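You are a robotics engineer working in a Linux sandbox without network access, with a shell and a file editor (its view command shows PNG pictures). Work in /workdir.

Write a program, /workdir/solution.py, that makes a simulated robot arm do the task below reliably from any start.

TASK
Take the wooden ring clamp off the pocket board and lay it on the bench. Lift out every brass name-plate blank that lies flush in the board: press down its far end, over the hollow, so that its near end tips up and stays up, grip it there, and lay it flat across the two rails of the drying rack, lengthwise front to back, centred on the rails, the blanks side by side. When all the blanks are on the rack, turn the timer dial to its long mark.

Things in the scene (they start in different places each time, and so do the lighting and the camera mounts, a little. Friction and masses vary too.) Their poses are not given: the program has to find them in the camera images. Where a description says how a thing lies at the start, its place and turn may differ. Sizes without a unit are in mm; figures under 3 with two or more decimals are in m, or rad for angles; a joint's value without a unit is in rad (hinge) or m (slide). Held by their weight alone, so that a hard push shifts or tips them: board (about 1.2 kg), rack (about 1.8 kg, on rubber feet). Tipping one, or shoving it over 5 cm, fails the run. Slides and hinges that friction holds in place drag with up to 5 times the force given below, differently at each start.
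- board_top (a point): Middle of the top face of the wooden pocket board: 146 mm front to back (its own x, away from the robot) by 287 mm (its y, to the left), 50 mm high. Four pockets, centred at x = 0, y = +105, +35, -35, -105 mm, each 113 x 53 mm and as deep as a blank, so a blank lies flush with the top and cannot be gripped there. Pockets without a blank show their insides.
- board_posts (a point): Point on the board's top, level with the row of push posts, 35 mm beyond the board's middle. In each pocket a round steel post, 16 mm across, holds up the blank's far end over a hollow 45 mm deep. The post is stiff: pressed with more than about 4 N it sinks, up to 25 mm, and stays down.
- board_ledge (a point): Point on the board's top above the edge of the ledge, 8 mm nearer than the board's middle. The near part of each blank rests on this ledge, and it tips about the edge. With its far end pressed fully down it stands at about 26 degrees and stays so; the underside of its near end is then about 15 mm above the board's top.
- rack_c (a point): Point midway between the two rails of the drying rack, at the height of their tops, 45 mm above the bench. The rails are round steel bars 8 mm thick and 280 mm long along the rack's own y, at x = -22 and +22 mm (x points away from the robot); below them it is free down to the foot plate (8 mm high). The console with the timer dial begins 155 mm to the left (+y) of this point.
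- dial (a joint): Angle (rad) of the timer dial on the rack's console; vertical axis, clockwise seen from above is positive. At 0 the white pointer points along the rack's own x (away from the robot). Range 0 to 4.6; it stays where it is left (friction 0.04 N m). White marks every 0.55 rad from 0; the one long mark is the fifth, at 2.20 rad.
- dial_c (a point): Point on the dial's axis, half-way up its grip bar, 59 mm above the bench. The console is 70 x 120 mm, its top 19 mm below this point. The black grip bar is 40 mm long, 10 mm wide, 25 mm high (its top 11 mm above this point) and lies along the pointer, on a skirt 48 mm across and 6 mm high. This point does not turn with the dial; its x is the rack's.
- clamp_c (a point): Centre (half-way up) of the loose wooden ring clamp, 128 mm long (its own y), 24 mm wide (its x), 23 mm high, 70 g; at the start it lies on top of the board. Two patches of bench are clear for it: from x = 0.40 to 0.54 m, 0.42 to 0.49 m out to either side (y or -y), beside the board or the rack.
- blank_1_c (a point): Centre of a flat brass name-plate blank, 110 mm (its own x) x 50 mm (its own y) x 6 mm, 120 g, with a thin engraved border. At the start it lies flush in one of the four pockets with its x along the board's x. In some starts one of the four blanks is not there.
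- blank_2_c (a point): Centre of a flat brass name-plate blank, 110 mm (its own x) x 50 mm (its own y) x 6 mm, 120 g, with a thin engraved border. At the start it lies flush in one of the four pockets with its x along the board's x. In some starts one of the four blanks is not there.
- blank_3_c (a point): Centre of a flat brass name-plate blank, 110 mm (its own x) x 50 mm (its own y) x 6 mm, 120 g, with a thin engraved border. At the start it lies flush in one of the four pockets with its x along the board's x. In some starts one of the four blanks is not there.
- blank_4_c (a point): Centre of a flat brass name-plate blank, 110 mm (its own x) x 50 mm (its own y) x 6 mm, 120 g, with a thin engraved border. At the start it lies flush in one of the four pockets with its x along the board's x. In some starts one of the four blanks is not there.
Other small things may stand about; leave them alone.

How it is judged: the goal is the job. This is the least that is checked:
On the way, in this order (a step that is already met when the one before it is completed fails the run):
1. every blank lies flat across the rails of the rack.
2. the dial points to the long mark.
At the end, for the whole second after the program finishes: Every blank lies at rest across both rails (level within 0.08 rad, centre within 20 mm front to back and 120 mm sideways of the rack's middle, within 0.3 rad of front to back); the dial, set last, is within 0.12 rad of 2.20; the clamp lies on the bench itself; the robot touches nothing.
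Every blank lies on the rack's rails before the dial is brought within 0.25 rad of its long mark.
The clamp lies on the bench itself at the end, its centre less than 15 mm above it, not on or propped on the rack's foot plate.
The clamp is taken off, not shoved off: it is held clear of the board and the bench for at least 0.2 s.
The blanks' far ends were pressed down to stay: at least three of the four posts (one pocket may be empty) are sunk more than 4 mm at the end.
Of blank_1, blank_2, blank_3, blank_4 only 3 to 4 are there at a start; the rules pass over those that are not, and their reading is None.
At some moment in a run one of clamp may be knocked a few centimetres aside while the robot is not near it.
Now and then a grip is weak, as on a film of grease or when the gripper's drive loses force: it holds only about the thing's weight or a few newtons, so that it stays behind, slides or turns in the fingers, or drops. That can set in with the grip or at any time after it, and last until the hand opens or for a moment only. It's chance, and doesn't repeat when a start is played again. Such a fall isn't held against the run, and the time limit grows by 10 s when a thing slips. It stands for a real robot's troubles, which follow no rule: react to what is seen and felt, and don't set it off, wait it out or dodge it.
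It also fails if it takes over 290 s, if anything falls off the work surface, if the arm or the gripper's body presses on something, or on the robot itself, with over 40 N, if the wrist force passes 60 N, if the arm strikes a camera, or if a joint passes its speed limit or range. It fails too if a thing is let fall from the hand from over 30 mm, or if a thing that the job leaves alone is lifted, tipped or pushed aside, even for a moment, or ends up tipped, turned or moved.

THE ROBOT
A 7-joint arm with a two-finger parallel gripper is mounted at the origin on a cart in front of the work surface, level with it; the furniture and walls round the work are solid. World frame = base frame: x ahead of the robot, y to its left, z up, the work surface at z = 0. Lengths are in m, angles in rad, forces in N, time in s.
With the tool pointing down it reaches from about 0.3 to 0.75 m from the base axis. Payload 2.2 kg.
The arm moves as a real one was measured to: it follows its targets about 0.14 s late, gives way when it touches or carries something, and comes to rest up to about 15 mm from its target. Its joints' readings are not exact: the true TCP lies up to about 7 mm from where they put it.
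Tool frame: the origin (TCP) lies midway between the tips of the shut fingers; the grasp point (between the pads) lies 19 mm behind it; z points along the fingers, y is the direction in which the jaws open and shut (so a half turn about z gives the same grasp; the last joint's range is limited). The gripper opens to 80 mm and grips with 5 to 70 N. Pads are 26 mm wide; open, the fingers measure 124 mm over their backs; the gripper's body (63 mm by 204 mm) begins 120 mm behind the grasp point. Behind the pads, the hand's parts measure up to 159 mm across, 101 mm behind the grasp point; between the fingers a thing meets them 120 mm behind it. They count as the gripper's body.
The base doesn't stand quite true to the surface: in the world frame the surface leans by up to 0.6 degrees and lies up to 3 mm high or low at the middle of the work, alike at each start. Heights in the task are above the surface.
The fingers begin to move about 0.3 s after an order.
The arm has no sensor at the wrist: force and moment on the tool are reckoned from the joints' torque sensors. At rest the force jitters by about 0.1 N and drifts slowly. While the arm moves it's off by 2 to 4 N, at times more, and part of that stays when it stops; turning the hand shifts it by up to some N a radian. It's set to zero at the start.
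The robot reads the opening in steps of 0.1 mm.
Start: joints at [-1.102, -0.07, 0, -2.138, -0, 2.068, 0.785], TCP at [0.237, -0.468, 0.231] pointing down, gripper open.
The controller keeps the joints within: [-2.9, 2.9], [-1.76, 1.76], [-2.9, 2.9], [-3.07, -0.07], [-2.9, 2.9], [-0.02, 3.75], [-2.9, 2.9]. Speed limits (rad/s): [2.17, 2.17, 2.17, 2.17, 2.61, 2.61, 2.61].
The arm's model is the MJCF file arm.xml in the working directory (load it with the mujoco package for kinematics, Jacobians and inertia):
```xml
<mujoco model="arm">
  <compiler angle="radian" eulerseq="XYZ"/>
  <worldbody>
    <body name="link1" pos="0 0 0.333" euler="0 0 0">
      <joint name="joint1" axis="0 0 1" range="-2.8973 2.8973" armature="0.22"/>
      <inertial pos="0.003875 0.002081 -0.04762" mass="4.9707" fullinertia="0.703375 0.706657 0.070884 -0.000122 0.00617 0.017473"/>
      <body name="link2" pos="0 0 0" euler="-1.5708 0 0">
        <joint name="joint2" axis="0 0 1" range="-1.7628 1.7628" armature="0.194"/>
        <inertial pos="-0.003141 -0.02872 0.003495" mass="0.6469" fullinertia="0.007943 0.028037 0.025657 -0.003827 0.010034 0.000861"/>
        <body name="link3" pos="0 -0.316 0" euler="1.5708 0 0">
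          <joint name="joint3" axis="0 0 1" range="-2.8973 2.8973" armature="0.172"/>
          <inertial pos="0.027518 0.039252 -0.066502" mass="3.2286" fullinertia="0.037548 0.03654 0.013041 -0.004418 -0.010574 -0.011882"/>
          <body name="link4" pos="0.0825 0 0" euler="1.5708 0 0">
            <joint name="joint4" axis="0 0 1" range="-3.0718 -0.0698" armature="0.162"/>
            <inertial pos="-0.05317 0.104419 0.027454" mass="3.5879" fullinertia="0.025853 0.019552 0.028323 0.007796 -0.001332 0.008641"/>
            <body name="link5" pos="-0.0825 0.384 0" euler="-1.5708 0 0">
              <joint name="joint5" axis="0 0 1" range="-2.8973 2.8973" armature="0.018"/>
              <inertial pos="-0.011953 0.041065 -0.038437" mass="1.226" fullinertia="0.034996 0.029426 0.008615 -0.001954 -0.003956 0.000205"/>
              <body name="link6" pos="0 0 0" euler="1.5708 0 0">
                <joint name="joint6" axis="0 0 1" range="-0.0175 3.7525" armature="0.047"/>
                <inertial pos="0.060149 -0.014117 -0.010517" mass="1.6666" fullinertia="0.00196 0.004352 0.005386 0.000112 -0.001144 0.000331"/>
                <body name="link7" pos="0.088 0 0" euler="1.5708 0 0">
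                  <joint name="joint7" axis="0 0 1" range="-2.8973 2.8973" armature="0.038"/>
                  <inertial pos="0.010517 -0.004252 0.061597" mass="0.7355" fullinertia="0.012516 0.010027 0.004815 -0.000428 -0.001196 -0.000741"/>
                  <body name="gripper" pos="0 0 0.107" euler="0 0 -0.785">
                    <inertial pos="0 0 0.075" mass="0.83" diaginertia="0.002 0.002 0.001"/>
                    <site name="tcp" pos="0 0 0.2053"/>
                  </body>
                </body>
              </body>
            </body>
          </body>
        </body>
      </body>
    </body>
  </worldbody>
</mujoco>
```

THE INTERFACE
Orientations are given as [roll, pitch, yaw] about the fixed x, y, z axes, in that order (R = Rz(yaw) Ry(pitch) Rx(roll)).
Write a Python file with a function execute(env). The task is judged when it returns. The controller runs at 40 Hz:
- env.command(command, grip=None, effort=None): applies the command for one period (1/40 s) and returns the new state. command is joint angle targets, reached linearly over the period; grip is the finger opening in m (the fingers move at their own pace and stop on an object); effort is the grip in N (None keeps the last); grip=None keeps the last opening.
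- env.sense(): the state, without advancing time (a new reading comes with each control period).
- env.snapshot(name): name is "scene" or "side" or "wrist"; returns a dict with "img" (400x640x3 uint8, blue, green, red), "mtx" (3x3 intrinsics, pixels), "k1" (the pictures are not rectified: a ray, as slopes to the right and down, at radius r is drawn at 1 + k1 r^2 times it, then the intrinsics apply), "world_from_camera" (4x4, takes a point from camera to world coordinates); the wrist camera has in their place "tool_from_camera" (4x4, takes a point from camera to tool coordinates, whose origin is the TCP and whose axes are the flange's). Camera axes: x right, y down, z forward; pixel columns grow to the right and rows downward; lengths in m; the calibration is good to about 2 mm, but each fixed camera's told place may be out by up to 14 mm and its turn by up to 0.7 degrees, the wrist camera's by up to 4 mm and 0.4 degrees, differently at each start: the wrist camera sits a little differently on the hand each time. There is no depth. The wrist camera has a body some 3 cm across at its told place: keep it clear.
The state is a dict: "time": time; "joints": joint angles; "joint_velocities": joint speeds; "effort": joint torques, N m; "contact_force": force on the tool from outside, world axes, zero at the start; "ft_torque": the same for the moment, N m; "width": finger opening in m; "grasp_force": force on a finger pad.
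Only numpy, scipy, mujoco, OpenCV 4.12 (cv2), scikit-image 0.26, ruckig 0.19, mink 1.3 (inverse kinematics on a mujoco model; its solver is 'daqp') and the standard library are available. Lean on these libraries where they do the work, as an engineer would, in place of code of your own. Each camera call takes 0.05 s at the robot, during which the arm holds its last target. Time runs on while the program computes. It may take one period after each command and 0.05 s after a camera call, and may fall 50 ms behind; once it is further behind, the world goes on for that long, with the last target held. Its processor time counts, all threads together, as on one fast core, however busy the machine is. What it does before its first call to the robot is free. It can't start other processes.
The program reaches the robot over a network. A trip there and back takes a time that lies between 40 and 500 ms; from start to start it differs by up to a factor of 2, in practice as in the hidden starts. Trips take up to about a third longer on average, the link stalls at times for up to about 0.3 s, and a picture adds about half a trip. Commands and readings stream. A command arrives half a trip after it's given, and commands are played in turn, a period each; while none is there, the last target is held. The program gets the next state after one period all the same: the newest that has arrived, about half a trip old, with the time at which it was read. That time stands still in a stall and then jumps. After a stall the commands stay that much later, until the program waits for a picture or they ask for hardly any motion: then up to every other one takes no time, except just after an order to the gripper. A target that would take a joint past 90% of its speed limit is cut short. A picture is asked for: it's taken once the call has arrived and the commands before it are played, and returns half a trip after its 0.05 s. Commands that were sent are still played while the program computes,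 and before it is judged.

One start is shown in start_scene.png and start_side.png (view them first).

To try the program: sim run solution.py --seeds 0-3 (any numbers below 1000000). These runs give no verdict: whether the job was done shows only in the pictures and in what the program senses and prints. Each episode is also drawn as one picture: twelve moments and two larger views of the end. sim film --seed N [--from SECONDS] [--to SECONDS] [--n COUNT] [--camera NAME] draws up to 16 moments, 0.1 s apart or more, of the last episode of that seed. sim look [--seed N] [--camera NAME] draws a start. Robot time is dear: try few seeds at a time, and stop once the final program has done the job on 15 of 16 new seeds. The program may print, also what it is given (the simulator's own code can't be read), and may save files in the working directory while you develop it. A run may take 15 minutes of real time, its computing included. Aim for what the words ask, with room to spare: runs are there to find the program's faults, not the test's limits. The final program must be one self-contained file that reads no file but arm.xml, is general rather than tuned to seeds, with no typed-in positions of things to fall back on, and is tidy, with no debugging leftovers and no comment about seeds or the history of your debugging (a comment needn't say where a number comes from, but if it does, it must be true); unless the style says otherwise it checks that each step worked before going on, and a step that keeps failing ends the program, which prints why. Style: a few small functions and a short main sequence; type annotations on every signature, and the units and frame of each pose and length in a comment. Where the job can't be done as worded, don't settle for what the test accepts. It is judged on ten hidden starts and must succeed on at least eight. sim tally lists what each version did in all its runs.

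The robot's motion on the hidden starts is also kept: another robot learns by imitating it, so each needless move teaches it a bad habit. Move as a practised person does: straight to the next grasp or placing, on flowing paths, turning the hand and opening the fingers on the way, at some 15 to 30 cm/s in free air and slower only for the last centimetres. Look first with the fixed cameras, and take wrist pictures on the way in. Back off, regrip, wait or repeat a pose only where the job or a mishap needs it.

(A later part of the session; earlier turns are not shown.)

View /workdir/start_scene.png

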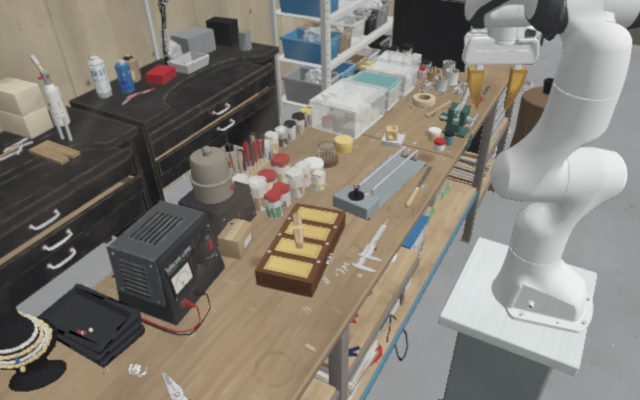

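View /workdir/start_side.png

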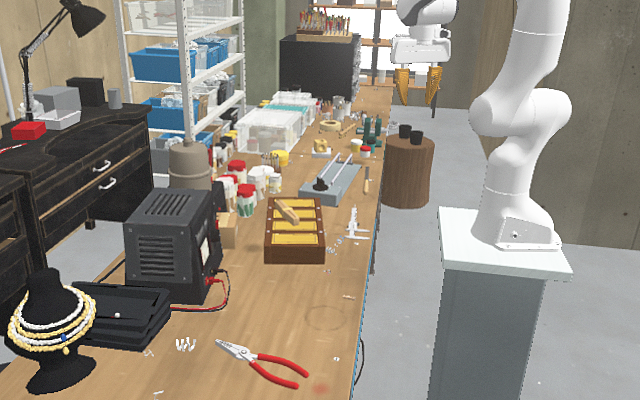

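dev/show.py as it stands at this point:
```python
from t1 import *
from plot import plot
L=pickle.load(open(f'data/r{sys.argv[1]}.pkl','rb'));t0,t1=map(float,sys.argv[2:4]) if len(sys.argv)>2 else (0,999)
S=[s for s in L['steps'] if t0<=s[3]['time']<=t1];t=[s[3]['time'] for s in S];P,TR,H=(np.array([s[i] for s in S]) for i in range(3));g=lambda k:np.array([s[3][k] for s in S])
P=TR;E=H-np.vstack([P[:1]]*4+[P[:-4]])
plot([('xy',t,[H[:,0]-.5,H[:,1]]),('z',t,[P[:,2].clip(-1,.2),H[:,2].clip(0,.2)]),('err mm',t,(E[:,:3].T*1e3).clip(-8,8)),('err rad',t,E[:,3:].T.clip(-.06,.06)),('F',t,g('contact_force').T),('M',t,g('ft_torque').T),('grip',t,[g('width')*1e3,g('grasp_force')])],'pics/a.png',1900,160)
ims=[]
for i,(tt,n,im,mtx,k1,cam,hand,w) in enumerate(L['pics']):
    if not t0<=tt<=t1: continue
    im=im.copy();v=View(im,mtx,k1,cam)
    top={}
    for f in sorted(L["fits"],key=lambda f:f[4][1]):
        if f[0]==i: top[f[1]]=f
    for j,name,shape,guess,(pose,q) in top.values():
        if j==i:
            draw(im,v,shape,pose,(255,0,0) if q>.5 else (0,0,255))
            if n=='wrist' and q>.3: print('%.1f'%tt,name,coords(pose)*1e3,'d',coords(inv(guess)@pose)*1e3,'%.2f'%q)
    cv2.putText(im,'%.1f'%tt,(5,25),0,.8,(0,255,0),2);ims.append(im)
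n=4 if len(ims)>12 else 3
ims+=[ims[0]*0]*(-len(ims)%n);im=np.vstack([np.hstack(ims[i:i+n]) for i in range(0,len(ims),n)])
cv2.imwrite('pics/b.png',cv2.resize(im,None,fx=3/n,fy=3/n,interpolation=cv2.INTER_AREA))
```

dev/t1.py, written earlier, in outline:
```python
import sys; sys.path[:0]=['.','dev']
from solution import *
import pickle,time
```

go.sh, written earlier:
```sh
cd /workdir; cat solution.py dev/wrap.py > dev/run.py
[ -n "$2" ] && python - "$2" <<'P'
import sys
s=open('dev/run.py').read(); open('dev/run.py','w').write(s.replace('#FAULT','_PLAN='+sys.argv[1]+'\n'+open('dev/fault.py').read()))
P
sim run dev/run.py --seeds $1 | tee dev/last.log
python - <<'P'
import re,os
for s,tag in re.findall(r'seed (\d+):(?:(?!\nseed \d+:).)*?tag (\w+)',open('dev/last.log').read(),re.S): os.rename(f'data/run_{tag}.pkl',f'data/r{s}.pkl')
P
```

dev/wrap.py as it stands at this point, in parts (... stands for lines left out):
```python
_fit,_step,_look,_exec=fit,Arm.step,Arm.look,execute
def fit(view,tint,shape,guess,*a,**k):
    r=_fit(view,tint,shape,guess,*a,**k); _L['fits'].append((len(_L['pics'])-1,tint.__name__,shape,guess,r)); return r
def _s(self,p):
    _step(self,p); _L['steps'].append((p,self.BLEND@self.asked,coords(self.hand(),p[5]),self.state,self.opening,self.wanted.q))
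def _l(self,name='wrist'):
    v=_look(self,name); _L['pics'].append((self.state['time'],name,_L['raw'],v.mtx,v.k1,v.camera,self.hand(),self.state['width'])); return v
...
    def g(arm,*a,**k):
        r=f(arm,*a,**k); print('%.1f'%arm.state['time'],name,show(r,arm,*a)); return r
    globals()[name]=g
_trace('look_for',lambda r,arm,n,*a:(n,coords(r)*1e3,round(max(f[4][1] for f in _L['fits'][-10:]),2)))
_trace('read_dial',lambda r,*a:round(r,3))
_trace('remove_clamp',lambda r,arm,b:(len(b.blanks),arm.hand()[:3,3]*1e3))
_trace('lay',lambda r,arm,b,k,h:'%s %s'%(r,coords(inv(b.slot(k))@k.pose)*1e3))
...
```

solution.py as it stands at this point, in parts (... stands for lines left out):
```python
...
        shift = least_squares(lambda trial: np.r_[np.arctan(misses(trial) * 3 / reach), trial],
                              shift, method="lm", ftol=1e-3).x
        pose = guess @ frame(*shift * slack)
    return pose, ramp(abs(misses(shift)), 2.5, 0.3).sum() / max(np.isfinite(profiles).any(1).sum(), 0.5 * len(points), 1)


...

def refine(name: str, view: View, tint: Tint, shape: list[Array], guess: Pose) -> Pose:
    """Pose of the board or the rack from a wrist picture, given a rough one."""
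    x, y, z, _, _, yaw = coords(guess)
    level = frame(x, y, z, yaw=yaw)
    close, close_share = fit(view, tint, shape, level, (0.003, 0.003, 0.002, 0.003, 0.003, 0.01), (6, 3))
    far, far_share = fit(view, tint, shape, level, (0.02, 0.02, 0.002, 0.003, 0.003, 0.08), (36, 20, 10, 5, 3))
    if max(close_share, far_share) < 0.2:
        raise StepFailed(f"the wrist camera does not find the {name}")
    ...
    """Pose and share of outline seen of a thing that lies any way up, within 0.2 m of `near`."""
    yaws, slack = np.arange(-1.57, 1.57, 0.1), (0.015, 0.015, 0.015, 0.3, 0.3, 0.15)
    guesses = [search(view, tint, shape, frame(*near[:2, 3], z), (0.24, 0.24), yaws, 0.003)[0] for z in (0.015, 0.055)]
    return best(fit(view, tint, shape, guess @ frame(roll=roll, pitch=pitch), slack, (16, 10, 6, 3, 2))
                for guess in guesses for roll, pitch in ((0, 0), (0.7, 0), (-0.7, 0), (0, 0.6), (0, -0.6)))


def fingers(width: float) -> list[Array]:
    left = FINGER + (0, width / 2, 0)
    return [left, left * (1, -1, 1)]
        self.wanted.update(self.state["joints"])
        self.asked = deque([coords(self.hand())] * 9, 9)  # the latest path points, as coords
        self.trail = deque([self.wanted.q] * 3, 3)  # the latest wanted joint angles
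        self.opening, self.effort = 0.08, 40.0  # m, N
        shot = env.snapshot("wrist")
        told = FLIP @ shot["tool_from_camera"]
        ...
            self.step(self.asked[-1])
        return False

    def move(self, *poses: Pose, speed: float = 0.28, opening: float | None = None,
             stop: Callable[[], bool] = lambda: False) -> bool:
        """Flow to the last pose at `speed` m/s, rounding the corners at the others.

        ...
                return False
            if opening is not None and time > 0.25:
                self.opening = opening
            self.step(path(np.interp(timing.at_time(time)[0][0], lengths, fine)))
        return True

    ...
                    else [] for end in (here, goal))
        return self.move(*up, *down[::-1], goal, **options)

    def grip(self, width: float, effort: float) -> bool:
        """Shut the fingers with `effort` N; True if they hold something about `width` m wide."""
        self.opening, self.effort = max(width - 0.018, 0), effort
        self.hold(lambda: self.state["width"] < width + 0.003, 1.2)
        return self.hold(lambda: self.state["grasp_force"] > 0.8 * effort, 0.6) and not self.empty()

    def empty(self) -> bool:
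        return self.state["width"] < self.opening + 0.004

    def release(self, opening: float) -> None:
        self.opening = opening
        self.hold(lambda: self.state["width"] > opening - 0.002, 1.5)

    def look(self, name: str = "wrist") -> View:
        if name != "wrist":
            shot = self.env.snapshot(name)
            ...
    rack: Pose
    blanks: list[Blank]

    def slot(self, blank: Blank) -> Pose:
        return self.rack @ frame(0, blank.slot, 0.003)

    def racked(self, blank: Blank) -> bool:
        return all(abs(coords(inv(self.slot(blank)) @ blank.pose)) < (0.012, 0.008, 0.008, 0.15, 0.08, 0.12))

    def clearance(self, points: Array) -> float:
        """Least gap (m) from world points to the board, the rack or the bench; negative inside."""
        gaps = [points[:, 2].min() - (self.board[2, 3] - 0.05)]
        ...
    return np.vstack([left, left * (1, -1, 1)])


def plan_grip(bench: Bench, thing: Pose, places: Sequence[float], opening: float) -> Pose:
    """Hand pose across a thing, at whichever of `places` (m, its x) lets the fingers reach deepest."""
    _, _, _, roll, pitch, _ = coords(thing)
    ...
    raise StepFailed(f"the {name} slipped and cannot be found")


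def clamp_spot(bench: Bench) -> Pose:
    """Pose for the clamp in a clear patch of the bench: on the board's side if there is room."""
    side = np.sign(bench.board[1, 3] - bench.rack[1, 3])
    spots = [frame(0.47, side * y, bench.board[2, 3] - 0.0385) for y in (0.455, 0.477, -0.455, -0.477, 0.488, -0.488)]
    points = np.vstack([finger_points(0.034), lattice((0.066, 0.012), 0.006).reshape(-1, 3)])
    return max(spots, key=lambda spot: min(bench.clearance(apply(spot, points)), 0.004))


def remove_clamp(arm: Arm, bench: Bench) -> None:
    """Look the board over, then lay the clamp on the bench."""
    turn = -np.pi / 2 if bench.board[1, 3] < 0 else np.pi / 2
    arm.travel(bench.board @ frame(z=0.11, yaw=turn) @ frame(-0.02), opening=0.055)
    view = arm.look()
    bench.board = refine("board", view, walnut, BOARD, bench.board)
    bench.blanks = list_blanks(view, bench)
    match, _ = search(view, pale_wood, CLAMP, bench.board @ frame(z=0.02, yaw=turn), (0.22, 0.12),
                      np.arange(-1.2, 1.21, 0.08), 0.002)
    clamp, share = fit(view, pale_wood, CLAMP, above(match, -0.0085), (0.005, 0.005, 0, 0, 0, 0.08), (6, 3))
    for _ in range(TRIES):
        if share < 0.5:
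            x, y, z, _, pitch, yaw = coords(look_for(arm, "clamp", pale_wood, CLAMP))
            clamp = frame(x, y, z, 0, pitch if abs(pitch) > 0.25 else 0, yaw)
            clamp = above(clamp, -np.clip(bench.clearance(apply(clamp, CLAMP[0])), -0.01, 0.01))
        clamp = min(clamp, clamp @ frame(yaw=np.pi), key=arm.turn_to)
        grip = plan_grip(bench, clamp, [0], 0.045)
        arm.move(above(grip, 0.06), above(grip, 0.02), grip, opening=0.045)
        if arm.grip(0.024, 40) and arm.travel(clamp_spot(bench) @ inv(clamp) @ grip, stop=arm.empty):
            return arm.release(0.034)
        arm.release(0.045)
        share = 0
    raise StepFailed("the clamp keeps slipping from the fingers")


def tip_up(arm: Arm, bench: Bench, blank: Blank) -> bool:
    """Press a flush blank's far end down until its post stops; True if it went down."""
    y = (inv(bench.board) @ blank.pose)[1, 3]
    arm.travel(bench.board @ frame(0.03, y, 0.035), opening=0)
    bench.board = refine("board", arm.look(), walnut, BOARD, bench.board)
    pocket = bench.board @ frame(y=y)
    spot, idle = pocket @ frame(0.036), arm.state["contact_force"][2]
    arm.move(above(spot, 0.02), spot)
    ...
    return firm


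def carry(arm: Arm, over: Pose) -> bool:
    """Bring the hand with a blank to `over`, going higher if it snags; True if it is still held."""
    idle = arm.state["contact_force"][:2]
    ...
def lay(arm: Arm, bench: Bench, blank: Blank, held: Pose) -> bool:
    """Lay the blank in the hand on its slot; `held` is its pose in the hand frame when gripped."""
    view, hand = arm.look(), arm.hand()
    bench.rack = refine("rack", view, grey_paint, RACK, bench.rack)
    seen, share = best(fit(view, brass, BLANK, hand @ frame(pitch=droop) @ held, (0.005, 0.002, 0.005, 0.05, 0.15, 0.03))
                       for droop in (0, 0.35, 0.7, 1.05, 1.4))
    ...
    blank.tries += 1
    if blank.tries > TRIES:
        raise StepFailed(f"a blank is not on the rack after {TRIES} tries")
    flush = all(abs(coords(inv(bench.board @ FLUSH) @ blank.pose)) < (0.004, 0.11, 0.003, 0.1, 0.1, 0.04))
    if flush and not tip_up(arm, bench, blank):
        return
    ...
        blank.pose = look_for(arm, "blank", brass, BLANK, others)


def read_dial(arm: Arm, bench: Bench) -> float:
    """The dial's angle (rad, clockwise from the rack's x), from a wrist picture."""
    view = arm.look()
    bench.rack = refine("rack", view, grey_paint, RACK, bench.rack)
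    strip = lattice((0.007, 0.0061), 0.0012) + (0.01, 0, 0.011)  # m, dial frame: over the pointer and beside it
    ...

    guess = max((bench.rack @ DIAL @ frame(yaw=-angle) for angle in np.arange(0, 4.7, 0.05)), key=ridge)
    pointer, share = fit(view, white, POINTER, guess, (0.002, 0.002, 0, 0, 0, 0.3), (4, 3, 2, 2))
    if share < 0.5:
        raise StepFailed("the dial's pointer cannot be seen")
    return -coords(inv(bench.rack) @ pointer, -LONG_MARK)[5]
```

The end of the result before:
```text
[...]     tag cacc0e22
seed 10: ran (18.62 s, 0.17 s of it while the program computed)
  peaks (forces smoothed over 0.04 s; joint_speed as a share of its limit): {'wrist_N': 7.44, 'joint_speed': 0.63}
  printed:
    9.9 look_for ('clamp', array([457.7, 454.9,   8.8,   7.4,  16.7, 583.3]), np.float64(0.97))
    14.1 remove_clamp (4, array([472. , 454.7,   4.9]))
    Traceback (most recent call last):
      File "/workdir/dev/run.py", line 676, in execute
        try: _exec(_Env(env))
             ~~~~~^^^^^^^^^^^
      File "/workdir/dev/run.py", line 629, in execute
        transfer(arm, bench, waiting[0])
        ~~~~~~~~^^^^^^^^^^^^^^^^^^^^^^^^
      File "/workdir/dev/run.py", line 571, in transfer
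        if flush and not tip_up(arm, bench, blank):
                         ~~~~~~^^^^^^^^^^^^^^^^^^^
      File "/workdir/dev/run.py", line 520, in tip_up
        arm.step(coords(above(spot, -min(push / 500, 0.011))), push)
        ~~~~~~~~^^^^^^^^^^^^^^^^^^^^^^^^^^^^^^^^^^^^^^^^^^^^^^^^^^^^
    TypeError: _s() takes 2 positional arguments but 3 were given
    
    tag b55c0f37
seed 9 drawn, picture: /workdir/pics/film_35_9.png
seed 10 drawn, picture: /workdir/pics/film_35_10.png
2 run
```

```bash
cd /workdir; sed -i 's/def _s(self,p):/def _s(self,p,*a):/; s/_step(self,p);/_step(self,p,*a);/' dev/wrap.py; python - <<'E'
s=open('solution.py').read()
i=s.index('            x, y, z, _, pitch, yaw = coords(look_for');j=s.index('        clamp = min(clamp')
s=s[:i]+'            clamp = refind_clamp(arm, bench)\n'+s[j:]
s=s.replace('def remove_clamp','''def refind_clamp(arm: Arm, bench: Bench) -> Pose:
    """Find the clamp anew. Its outline tells little of its distance, so take it to rest on something."""
    x, y, z, _, pitch, yaw = coords(look_for(arm, "clamp", pale_wood, CLAMP))
    clamp = frame(x, y, z, 0, pitch if abs(pitch) > 0.25 else 0, yaw)
    sight = (arm.hand() @ arm.mount - clamp)[:3, 3]
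    return min((frame(*share * sight) @ clamp for share in np.linspace(-0.06, 0.06, 41)),
               key=lambda pose: abs(bench.clearance(apply(pose, CLAMP[0]))) + 0.2 * abs(pose[2, 3] - z))


def remove_clamp''')
open('solution.py','w').write(s)
E
bash dev/go.sh 9-10 "{2:(.2,'open',.3),4:(.55,'open',.3),6:(1.0,'open',.3),8:(1.6,'open',.3)}"
```

```text
seed 9: ran (31.97 s, 0.85 s of it while the program computed)
  peaks (forces smoothed over 0.04 s; joint_speed as a share of its limit): {'wrist_N': 13.87, 'joint_speed': 0.54}
  printed:
    7.5 remove_clamp (4, array([ 471. , -453.8,    6.8]))
    16.3 look_for ('blank', array([512.5,  43. ,   4.9, 105.6, -15.8,  69.3]), np.float64(0.99))
    21.1 look_for ('blank', array([512.7,  43.6,   5.9, -14.2, -21.5,  81.2]), np.float64(0.99))
    25.8 look_for ('blank', array([513.9,  26.2,   6.2, -30. , -61.3,  78.2]), np.float64(1.0))
    30.4 look_for ('blank', array([514.7,  14.6,   4.1, -28.2,  13.1,  59.4]), np.float64(1.0))
    Stopped: a blank is not on the rack after 4 tries
    tag d88aada5
seed 10: ran (33.14 s, 0.79 s of it while the program computed)
  peaks (forces smoothed over 0.04 s; joint_speed as a share of its limit): {'wrist_N': 14.47, 'joint_speed': 0.58}
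  printed:
    8.8 remove_clamp (4, array([471.3, 454.6,   5.1]))
    17.6 look_for ('blank', array([562.8,  54.6,   5.8, -73.9, -57.1, 238.2]), np.float64(1.0))
    22.5 look_for ('blank', array([563.5,  58.2,  10.6,  -0. , -54.9, 302.9]), np.float64(1.0))
    27.0 look_for ('blank', array([561. ,  59.7,   7.6, -87.3,  14.5, 252.6]), np.float64(1.0))
    31.6 look_for ('blank', array([560.8,  61.1,   9.8,  21.2, -52.9, 251.5]), np.float64(1.0))
    Stopped: a blank is not on the rack after 4 tries
    tag cc287f1c
seed 9 drawn, picture: /workdir/pics/film_37_9.png
seed 10 drawn, picture: /workdir/pics/film_37_10.png
2 run
```

```bash
cd /workdir; python dev/show.py 10 10 32; cp pics/b.png pics/c.png; python dev/show.py 9 9 31; cp data/r9.pkl data/drop9.pkl; cp data/r10.pkl data/drop10.pkl
```

View /workdir/pics/a.png

View /workdir/pics/b.png

View /workdir/pics/c.png

```text
11.2 walnut [527.3 222.7  51.1   2.9  -7.1 252.1] d [-1.5  1.  -0.3  2.9 -7.1 -2.5] 0.93
17.6 brass [562.8  54.6   5.8 -73.9 -57.1 238.2] d [ -4.7   2.9  -8.  -68.5 542.8   9.6] 1.00
22.5 brass [563.5  58.2  10.6  -0.  -54.9 302.9] d [ -2.3  -1.3  -4.4  -0.  -54.9 -27.1] 1.00
27.0 brass [561.   59.7   7.6 -87.3  14.5 252.6] d [  1.4   4.1  -6.2 612.5  -3.5  26.6] 1.00
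31.6 brass [560.8  61.1   9.8  21.2 -52.9 251.5] d [  0.2  -1.1  -5.2  21.2 -52.9  21.5] 1.00
10.2 walnut [ 522.7 -146.7   51.8   -4.2   -8.6  101.7] d [-2.1 -0.9  0.5 -4.2 -8.6  1.5] 0.90
16.3 brass [512.5  43.    4.9 105.6 -15.8  69.3] d [ -5.5  -3.6  -8.4 132.1 583.6  47.1] 0.99
21.1 brass [512.7  43.6   5.9 -14.2 -21.5  81.2] d [  4.    0.2 -49.1 -14.2 -21.5 -48.8] 0.99
25.8 brass [513.9  26.2   6.2 -30.  -61.3  78.2] d [  -1.2   -5.2   -7.1 -731.6  -80.2   -0. ] 1.00
30.4 brass [514.7  14.6   4.1 -28.2  13.1  59.4] d [   6.1    0.6   -9.   -48.1 -586.6   35.3] 1.00
```

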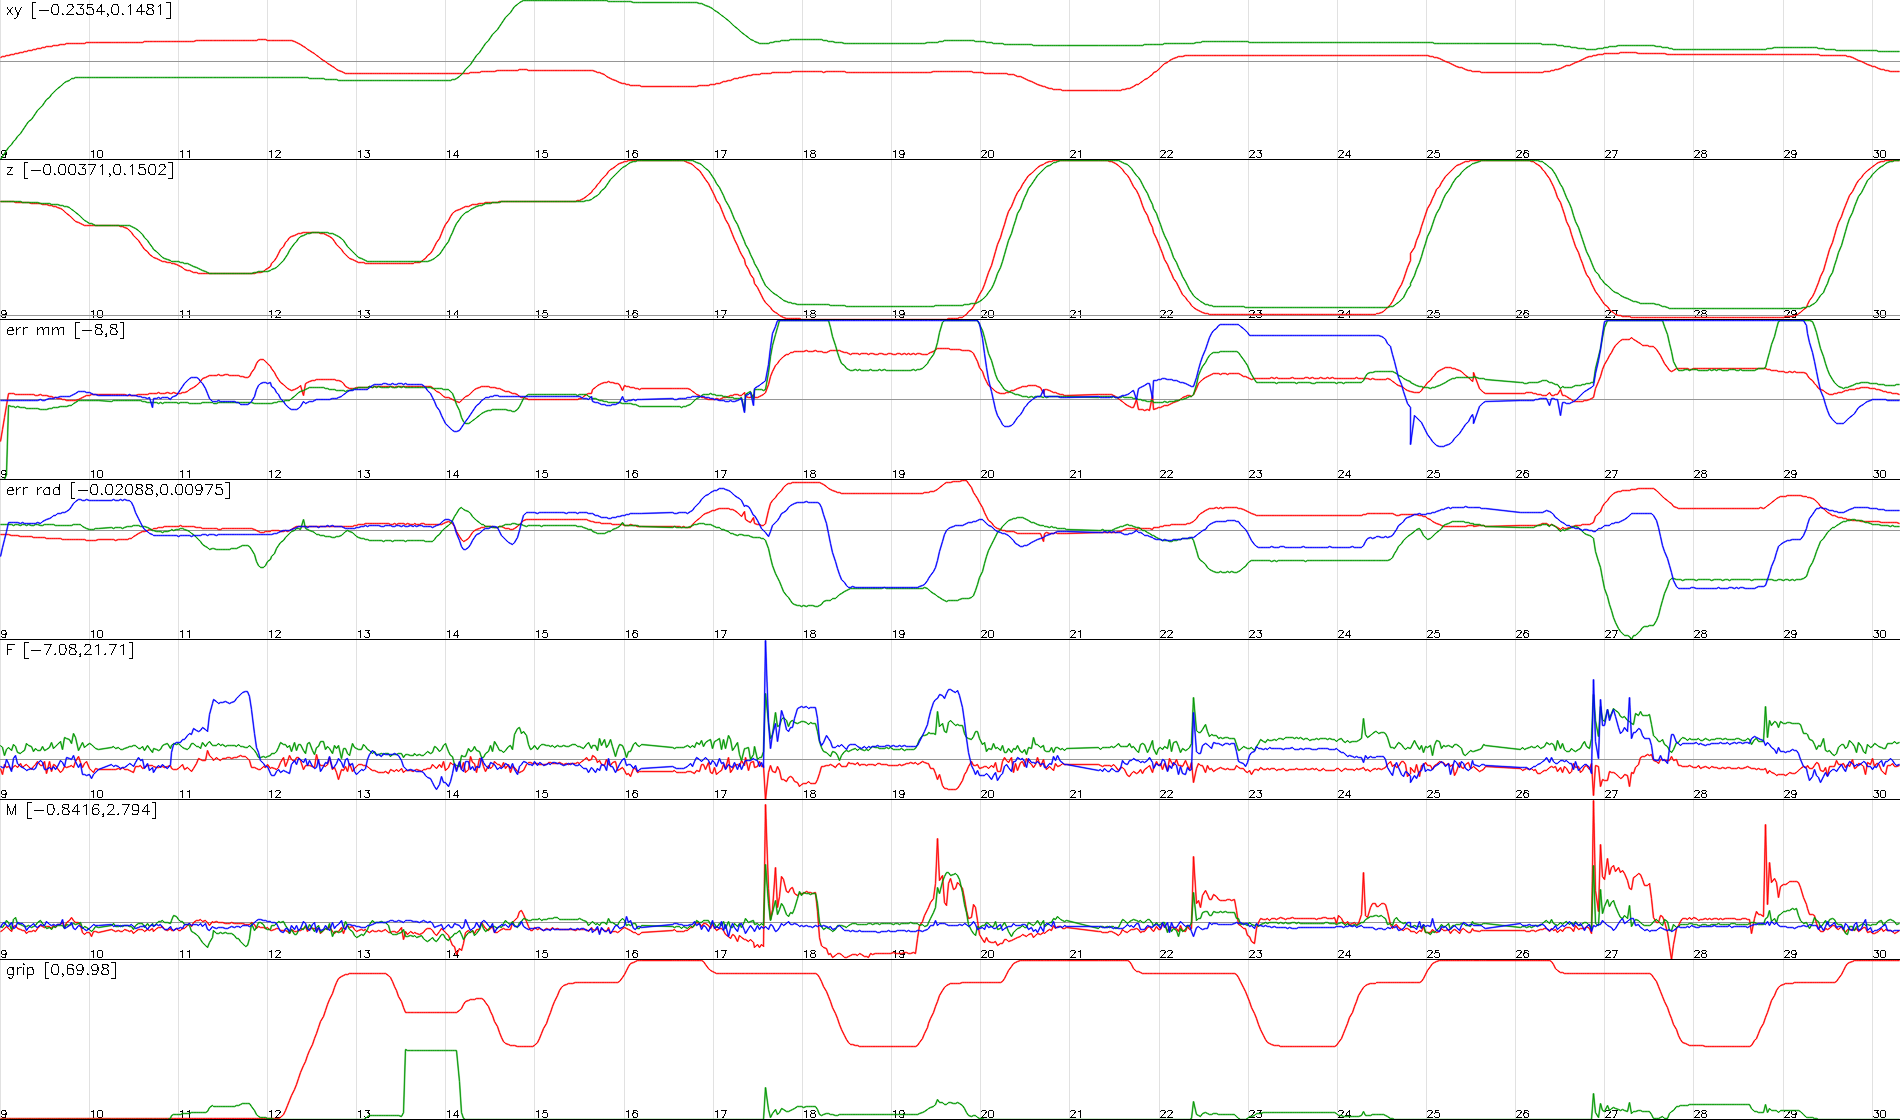

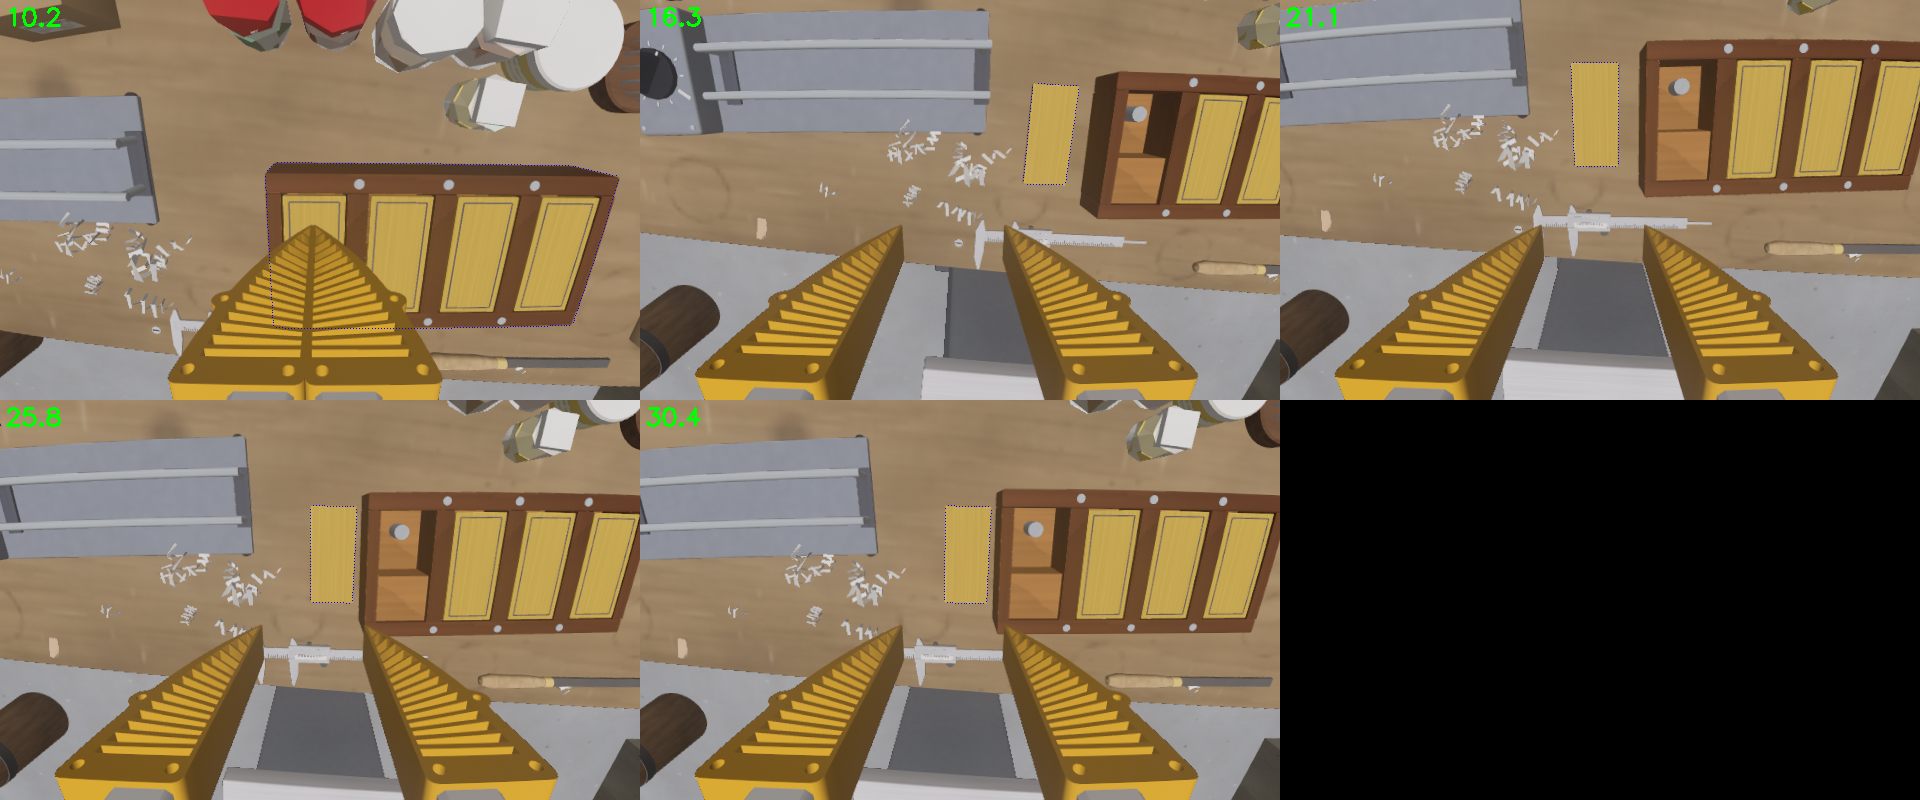

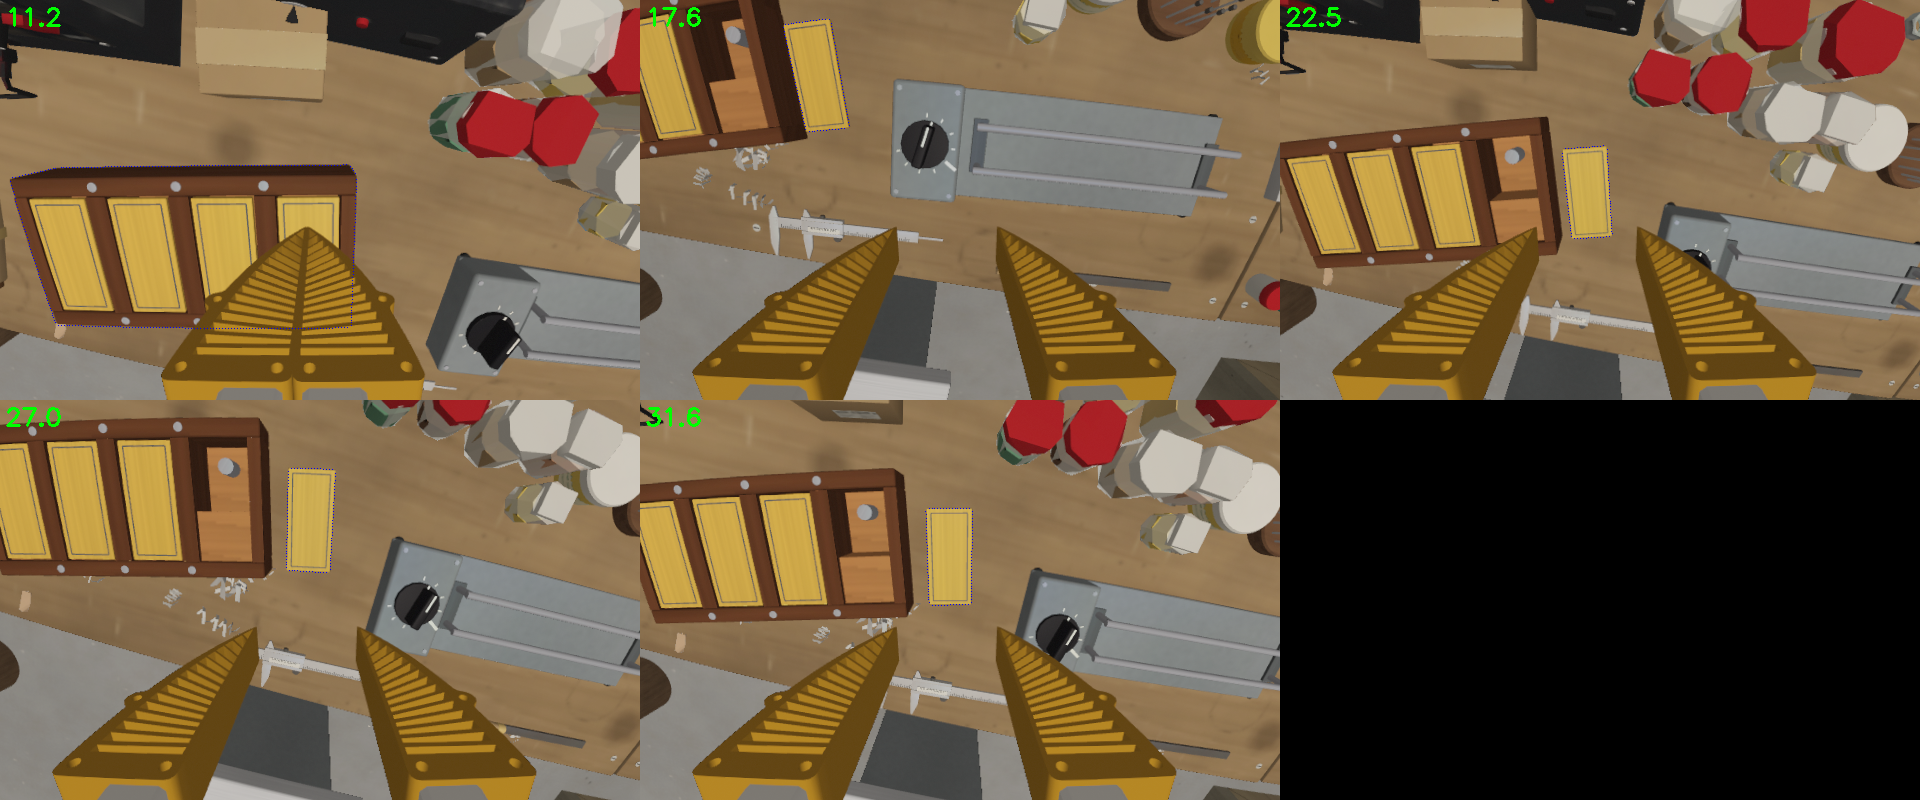

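```bash
cd /workdir; cat > dev/ed.py <<'E'
s=open('solution.py').read()
def cut(a,b,new):
    global s
    i=s.index(a); j=s.index(b,i) if b else len(s); s=s[:i]+new+s[j:]
def rep(a,b):
    global s
    assert a in s,a; s=s.replace(a,b)
def save(): open('solution.py','w').write(s)
E
PYTHONPATH=dev python - <<'E'
from ed import *
rep("2.5, 0.3).sum()","2.5, 0).sum()")
cut('    return best(fit(view, tint, shape, guess @ frame(roll','def fingers','''    pose, share = best(fit(view, tint, shape, guess @ frame(roll=roll, pitch=pitch), slack, (16, 10, 6, 3, 2))
                       for guess in guesses for roll, pitch in ((0, 0), (0.7, 0), (-0.7, 0), (0, 0.6), (0, -0.6)))
    flat, flat_share = fit(view, tint, shape, level(pose), (0.015, 0.015, 0.015, 0, 0, 0.15), (6, 3, 2))
    return (flat, flat_share) if 1 - flat_share < 1.4 * (1 - share) + 0.02 else (pose, share)


''')
rep('''    x, y, z, _, _, yaw = coords(guess)
    level = frame(x, y, z, yaw=yaw)
''','');rep("shape, level, ","shape, level(guess), ")
rep('def box(','''def level(pose: Pose) -> Pose:
    return frame(*pose[:3, 3], yaw=coords(pose)[5])


def box(''')
cut('    def grip(self','    def release','''    def grip(self, width: float, effort: float) -> bool:
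        """Shut the fingers with `effort` N; True if they hold something about `width` m wide."""
        self.opening, self.effort, self.gripped = max(width - 0.018, 0), effort, width
        self.hold(lambda: self.state["width"] < width + 0.003, 1.2)
        self.hold(lambda: not self.weak() or self.empty(), 0.6)
        return not self.weak()

    def weak(self) -> bool:
        return self.state["grasp_force"] < 0.7 * self.effort

    def empty(self) -> bool:
        return self.state["grasp_force"] < 1 and self.state["width"] < self.gripped - 0.007

''')
rep("self.opening, self.effort = 0.08, 40.0  # m, N","self.opening, self.effort, self.gripped = 0.08, 40.0, 0.0  # m and N ordered; m across the thing gripped")
rep('''    def clearance(self''','''    def flush(self, pose: Pose) -> bool:
        """Whether a blank at this pose lies flush in a pocket."""
        return any(all(abs(coords(inv(self.board @ frame(y=y) @ FLUSH) @ pose)) < (0.006, 0.006, 0.005, 0.1, 0.1, 0.05))
                   for y in POCKETS)

    def clearance(self''')
cut('def plan_grip','def clamp_spot','''def underside(shape: list[Array]) -> Array:
    """Points (m, its own frame) over the underside of the blank or the clamp."""
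    return lattice(shape[0].max(0)[:2] + 1e-6, 0.005).reshape(-1, 3) + (0, 0, shape[0][:, 2].min())


def plan_grip(bench: Bench, thing: Pose, places: Sequence[float], opening: float) -> tuple[Pose, bool]:
    """Hand pose across a thing, at whichever of `places` (m, its x) is deepest, and whether it fits."""
    _, _, _, roll, pitch, _ = coords(thing)
    lean = frame(roll=np.clip(roll, -0.45, 0.45) - roll, pitch=np.clip(-pitch / 2, -0.35, 0.35))
    points = apply(lean, finger_points(opening))
    options = [(x, z, -min(bench.clearance(apply(thing, points + (x, 0, z))) + 0.0005, 0))
               for x in places for z in np.arange(-0.008, -0.0029, 0.0005)]
    x, z, overlap = min(options, key=lambda option: 0.03 * abs(option[0]) + option[1] + 2 * option[2])
    return thing @ frame(x, 0, z) @ lean, overlap < 0.002 and abs(roll) < 0.75


def look_for(arm: Arm, bench: Bench, name: str, tint: Tint, shape: list[Array], ignore: Sequence[Pose] = ()) -> Pose:
    """Back off and find a thing that has left the hand, passing over its like at `ignore`."""
    x, y, _, _, _, yaw = arm.asked[-1]
    for back, height in ((0.03, 0.13), (0.08, 0.2)):
        arm.travel(frame(x, y, height, yaw=yaw) @ frame(-back), opening=0.064)
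        view = arm.look()
        for pose in ignore:
            hide(view, shape[0], pose)
        pose, share = find_loose(view, tint, shape, frame(x, y))
        if share > 0.5:
            break
    else:
        raise StepFailed(f"the {name} slipped and cannot be found")
    if not np.allclose(pose, level(pose)) or bench.flush(pose):
        return pose
    # An outline tells little of distance: move a level thing along the line of sight until it rests on something.
    along = [frame(*part * (view.camera - pose)[:3, 3]) @ pose for part in np.linspace(-0.05, 0.05, 61)]
    return min(along, key=lambda p: abs(bench.clearance(apply(p, underside(shape)))) + 0.2 * abs(p - pose)[2, 3])


def carry(arm: Arm, goal: Pose, snag: float = np.inf) -> bool:
    """Take what is gripped to `goal`, or high above it after a sideways pull of `snag` N. False if it slips."""
    start, idle = arm.hand(), arm.state["contact_force"]

    def barely_lifted() -> bool:
        return np.linalg.norm(arm.asked[-1][:3] - start[:3, 3]) < 0.025

    if not arm.travel(goal, stop=lambda: arm.empty() or (arm.weak() and barely_lifted())
                      or np.hypot(*(arm.state["contact_force"] - idle)[:2]) > snag):
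        if barely_lifted():
            arm.move(start)
            return False
        arm.move(above(arm.hand(), 0.05), above(arm.hand(), 0.1), above(goal, 0.08), stop=arm.empty)
    return not arm.empty()


''')
rep("lattice((0.066, 0.012), 0.006).reshape(-1, 3)])","underside(CLAMP) * (1.1, 1.2, 0)])")
cut('def refind_clamp','def remove_clamp','')
cut('            clamp = refind_clamp','    raise StepFailed("the clamp keeps','''            clamp = look_for(arm, bench, "clamp", pale_wood, CLAMP)
            clamp = clamp @ frame(roll=-coords(clamp)[3])
        clamp = min(clamp, clamp @ frame(yaw=np.pi), key=arm.turn_to)
        grip, _ = plan_grip(bench, clamp, [0], 0.045)
        place = clamp_spot(bench) @ inv(clamp) @ grip
        arm.move(above(grip, 0.06), above(grip, 0.02), grip, opening=0.045)
        laid = arm.grip(0.024, 40) and carry(arm, place)
        if not arm.empty():
            arm.release(0.034)
            if laid and abs(arm.hand() - place)[2, 3] < 0.007:
                return
        share = 0
''')
rep("        if share < 0.5:\n            clamp = look","        if share < 0.55:\n            clamp = look")
cut('def carry(arm: Arm, over','def lay','''def slide_clear(arm: Arm, bench: Bench, pose: Pose) -> bool:
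    """Drag a fallen blank with the fingertips to the nearest place with room to grip it, if there is one."""
    flat = level(above(pose, bench.board[2, 3] - 0.047 - pose[2, 3]))
    for shift in sorted(lattice((0.121, 0.061), 0.015).reshape(-1, 3), key=np.linalg.norm)[1:]:
        goal = flat @ frame(*shift)
        if (0.42 < goal[0, 3] < 0.58 and bench.clearance(apply(above(goal, 0.006), underside(BLANK))) > 0.002
                and plan_grip(bench, goal, BLANK_GRIPS, 0.076)[1]):
            touch = level(above(pose, 0.003))
            arm.release(0)
            arm.move(above(touch, 0.08), above(touch, 0.04), touch)
            arm.move(above(goal, 0.003), speed=0.06, push=6)
            return True
    return False


''')
rep("self.hold(lambda: self.state[\"width\"] > opening - 0.002, 1.5)","self.hold(lambda: abs(self.state[\"width\"] - opening) < 0.002, 1.5)")
rep("def release(","def open_to(");rep("arm.release(","arm.open_to(")
rep("opening: float | None = None,\n","opening: float | None = None, push: float = 0,\n");rep("lengths, fine)))","lengths, fine)), push)")
cut('    flush = all(','def read_dial','''    flush = bench.flush(blank.pose)
    if flush and not tip_up(arm, bench, blank):
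        return
    grip, fits = plan_grip(bench, blank.pose, BLANK_GRIPS, 0.064)
    if fits or not slide_clear(arm, bench, blank.pose):
        arm.opening = 0.064
        if flush:
            arm.move(above(arm.hand(), 0.012), above(arm.hand(), 0.04), above(grip, 0.03), above(grip, 0.012), grip,
                     speed=0.16)
        else:
            arm.move(grip @ frame(z=0.08), grip @ frame(z=0.04), above(grip, -0.001))
        held = inv(grip) @ blank.pose
        held = frame(pitch=2.4 * held[0, 3]) @ held  # held by its end, it sags about 0.1 rad
        over = above(bench.slot(blank) @ inv(held), 0.045)
        if arm.grip(0.05, 30) and carry(arm, over, snag=13) and lay(arm, bench, blank, held):
            return
        if not arm.empty():
            arm.open_to(0.06)
    others = [other.pose for other in bench.blanks if other is not blank]
    blank.pose = look_for(arm, bench, "blank", brass, BLANK, others)


''')
rep("TRIES = 4","BLANK_GRIPS = (-0.043, 0, 0.043)  # m, blank x of the grips that keep the fingers off the rails\nTRIES = 6")
rep('''    y = (inv(bench.board) @ blank.pose)[1, 3]
    arm.travel(bench.board @ frame(0.03, y, 0.035), opening=0)
    bench.board = refine("board", arm.look(), walnut, BOARD, bench.board)
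''','''    y = (inv(bench.board) @ blank.pose)[1, 3]
    arm.travel(bench.board @ frame(0.03, y, 0.035), opening=0)
    bench.see_board(arm.look())
''')
rep('bench.board = refine("board", view, walnut, BOARD, bench.board)','bench.see_board(view)');rep('bench.rack = refine("rack", view, grey_paint, RACK, bench.rack)','bench.see_rack(view)')
rep('''    def slot(self''','''    def see_board(self, view: View) -> None:
        seen = refine("board", view, walnut, BOARD, self.board)
        for blank in self.blanks:
            if self.flush(blank.pose):
                blank.pose = seen @ inv(self.board) @ blank.pose
        self.board = seen

    def see_rack(self, view: View) -> None:
        seen = refine("rack", view, grey_paint, RACK, self.rack)
        for blank in filter(self.racked, self.blanks):
            blank.pose = seen @ inv(self.rack) @ blank.pose
        self.rack = seen

    def slot(self''')
save()
E
sed -i "s/lambda r,arm,n,\*a/lambda r,arm,b,n,*a/; s/^_trace('read_dial'/_trace('slide_clear',lambda r,arm,*a:(r,arm.asked[-1][:3]*1e3))\n&/" dev/wrap.py
cat > dev/t6.py <<'E'
from t1 import *
for f,idx,tint,shape in(('drop9',range(3,7),brass,BLANK),('drop10',range(3,7),brass,BLANK),('r5',[2],pale_wood,CLAMP)):
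    L=pickle.load(open(f'data/{f}.pkl','rb'));b=[x[4][0] for x in L['fits'] if x[1]=='walnut'][-1]
    for i in idx:
        tt,n,im,mtx,k1,cam,hand,w=L['pics'][i];v=develop(dict(img=im,mtx=mtx,k1=k1),cam)
        for g in fingers(w): hide(v,g,hand)
        if tint is brass:
            for h in HOLES: hide(v,h,b)
        p,q=find_loose(v,tint,shape,hand);print(f,coords(p)*1e3,q)
E
python dev/t6.py; bash dev/go.sh 9-10 "{2:(.2,'open',.3),4:(.0,'open',.3),6:(1.0,'open',.3),8:(.55,'open',.3)}"
```

```text
drop9 [512.5  43.    5.  106.8 -18.9  69.9] 0.9684951536315192
drop9 [512.9  43.7   5.6   0.    0.   83.1] 0.9687529768234097
drop9 [514.1  26.1   5.5 -26.5 -22.7  75.6] 0.9782134254537785
drop9 [514.8  14.7   4.7   0.    0.   60.3] 0.9842762530705996
drop10 [562.8  54.7   5.7 -72.3 -58.4 237.8] 0.9881936913064747
drop10 [563.6  58.2  10.8   6.8 -56.4 303.9] 0.9955058147594953
drop10 [560.9  59.6   7.8   0.    0.  251.8] 0.9999379170388863
drop10 [561.   61.2   7.9   0.    0.  254.2] 0.9854409892850945
r5 [  561.1  -219.7    65.7     0.      0.  -1306.8] 0.8308795637639045
seed 9: ran (97.34 s, 2.68 s of it while the program computed)
  peaks (forces smoothed over 0.04 s; joint_speed as a share of its limit): {'wrist_N': 14.39, 'joint_speed': 0.65}
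  printed:
    7.6 remove_clamp (4, array([ 471.9, -454.7,   10.2]))
    15.7 look_for ('blank', array([ 510.9,   46. ,    4.4,   87.6,  -38.1, -327.5]), np.float64(0.97))
    18.6 slide_clear (True, array([496.7,  50.8,   7.8]))
    20.0 look_for ('blank', array([ 503.1,   50. ,    4.9,    0. ,    0. , -335.4]), np.float64(0.97))
    25.8 lay True [ 0.7 -0.2  0.4 -0.2 -8.7  2.1]
    33.7 look_for ('blank', array([ 519.8, -113.2,   39.1, -917.5,  400.8,    7.2]), np.float64(0.81))
    33.7 slide_clear (False, array([456.2,  -1.1, 130. ]))
    37.5 look_for ('blank', array([ 523.4, -114. ,   46.9,  -12.2,  257.3,  100.3]), np.float64(0.97))
    42.1 look_for ('blank', array([455. , 159.8,  14.4, 164.9, -34. , -14.8]), np.float64(0.94))
    46.8 look_for ('blank', array([457.2, 179. ,   5.7, -29.9, -98.6, -13.4]), np.float64(0.93))
    51.2 look_for ('blank', array([ 458.9,  256.8,    8.2,   14.3, -171.3,   91.3]), np.float64(0.93))
    56.3 lay True [ 0.6 -0.   0.3 -0.3 -1.6  0.8]
    67.3 lay True [ 1.1  1.1  2.1 -5.2 -4.6  3. ]
    77.1 lay False [ -2.4   1.2  -8.1 -21.7 -10.4   7.4]
    78.4 look_for ('blank', array([563.7, 165.8,  49.7, -24.2,  10.4,  98.8]), np.float64(0.96))
    83.0 lay False [  0.2  -0.   -8.1   6.6 -22.9  -1.1]
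    84.2 look_for ('blank', array([559.9, 230.9,  49.8,   0. ,   0. ,  94.6]), np.float64(0.98))
    88.6 lay True [  0.5   0.5  -0.2   7.  -11.2  -0.4]
    91.3 read_dial 0.607
    95.8 read_dial 2.245
    tag e2aac86c
seed 10: ran (83.21 s, 1.77 s of it while the program computed)
  peaks (forces smoothed over 0.04 s; joint_speed as a share of its limit): {'wrist_N': 11.71, 'joint_speed': 0.67}
  printed:
    8.8 remove_clamp (4, array([471.3, 454.6,   5.1]))
    16.4 look_for ('blank', array([570.3,  31.4,   7.2, -57.7, -26.4, 309.6]), np.float64(0.99))
    21.1 look_for ('blank', array([573.3,  17.5,   6.1,   0. ,   0. , 511.4]), np.float64(0.99))
    24.7 look_for ('blank', array([572.6,  16.9,   5.8,   0. ,   0. , 514.5]), np.float64(0.99))
    30.6 lay True [ 1.5  1.8  3.4  1.3 -8.6  3.7]
    39.6 look_for ('blank', array([  636.1,   -32.3,     5. ,     0. ,     0. , -1030.5]), np.float64(0.86))
    44.3 look_for ('blank', array([  629.1,   -36.5,     4.9,     0. ,     0. , -1025.7]), np.float64(0.99))
    48.3 look_for ('blank', array([ 599.5, -120.5,   48.2,  -12.8,  -77.9, -674.7]), np.float64(0.93))
    53.7 lay True [  0.6   0.1   3.3   0.8 -10.6   0.9]
    64.0 lay True [1.  0.2 3.5 5.9 1.6 4. ]
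    74.2 lay True [ 1.2 -0.2  4.1  1.1 -1.4  1.6]
    76.8 read_dial 0.242
    81.7 read_dial 2.226
    tag bc327c00
seed 9 drawn, picture: /workdir/pics/film_39_9.png
seed 10 drawn, picture: /workdir/pics/film_39_10.png
2 run
```

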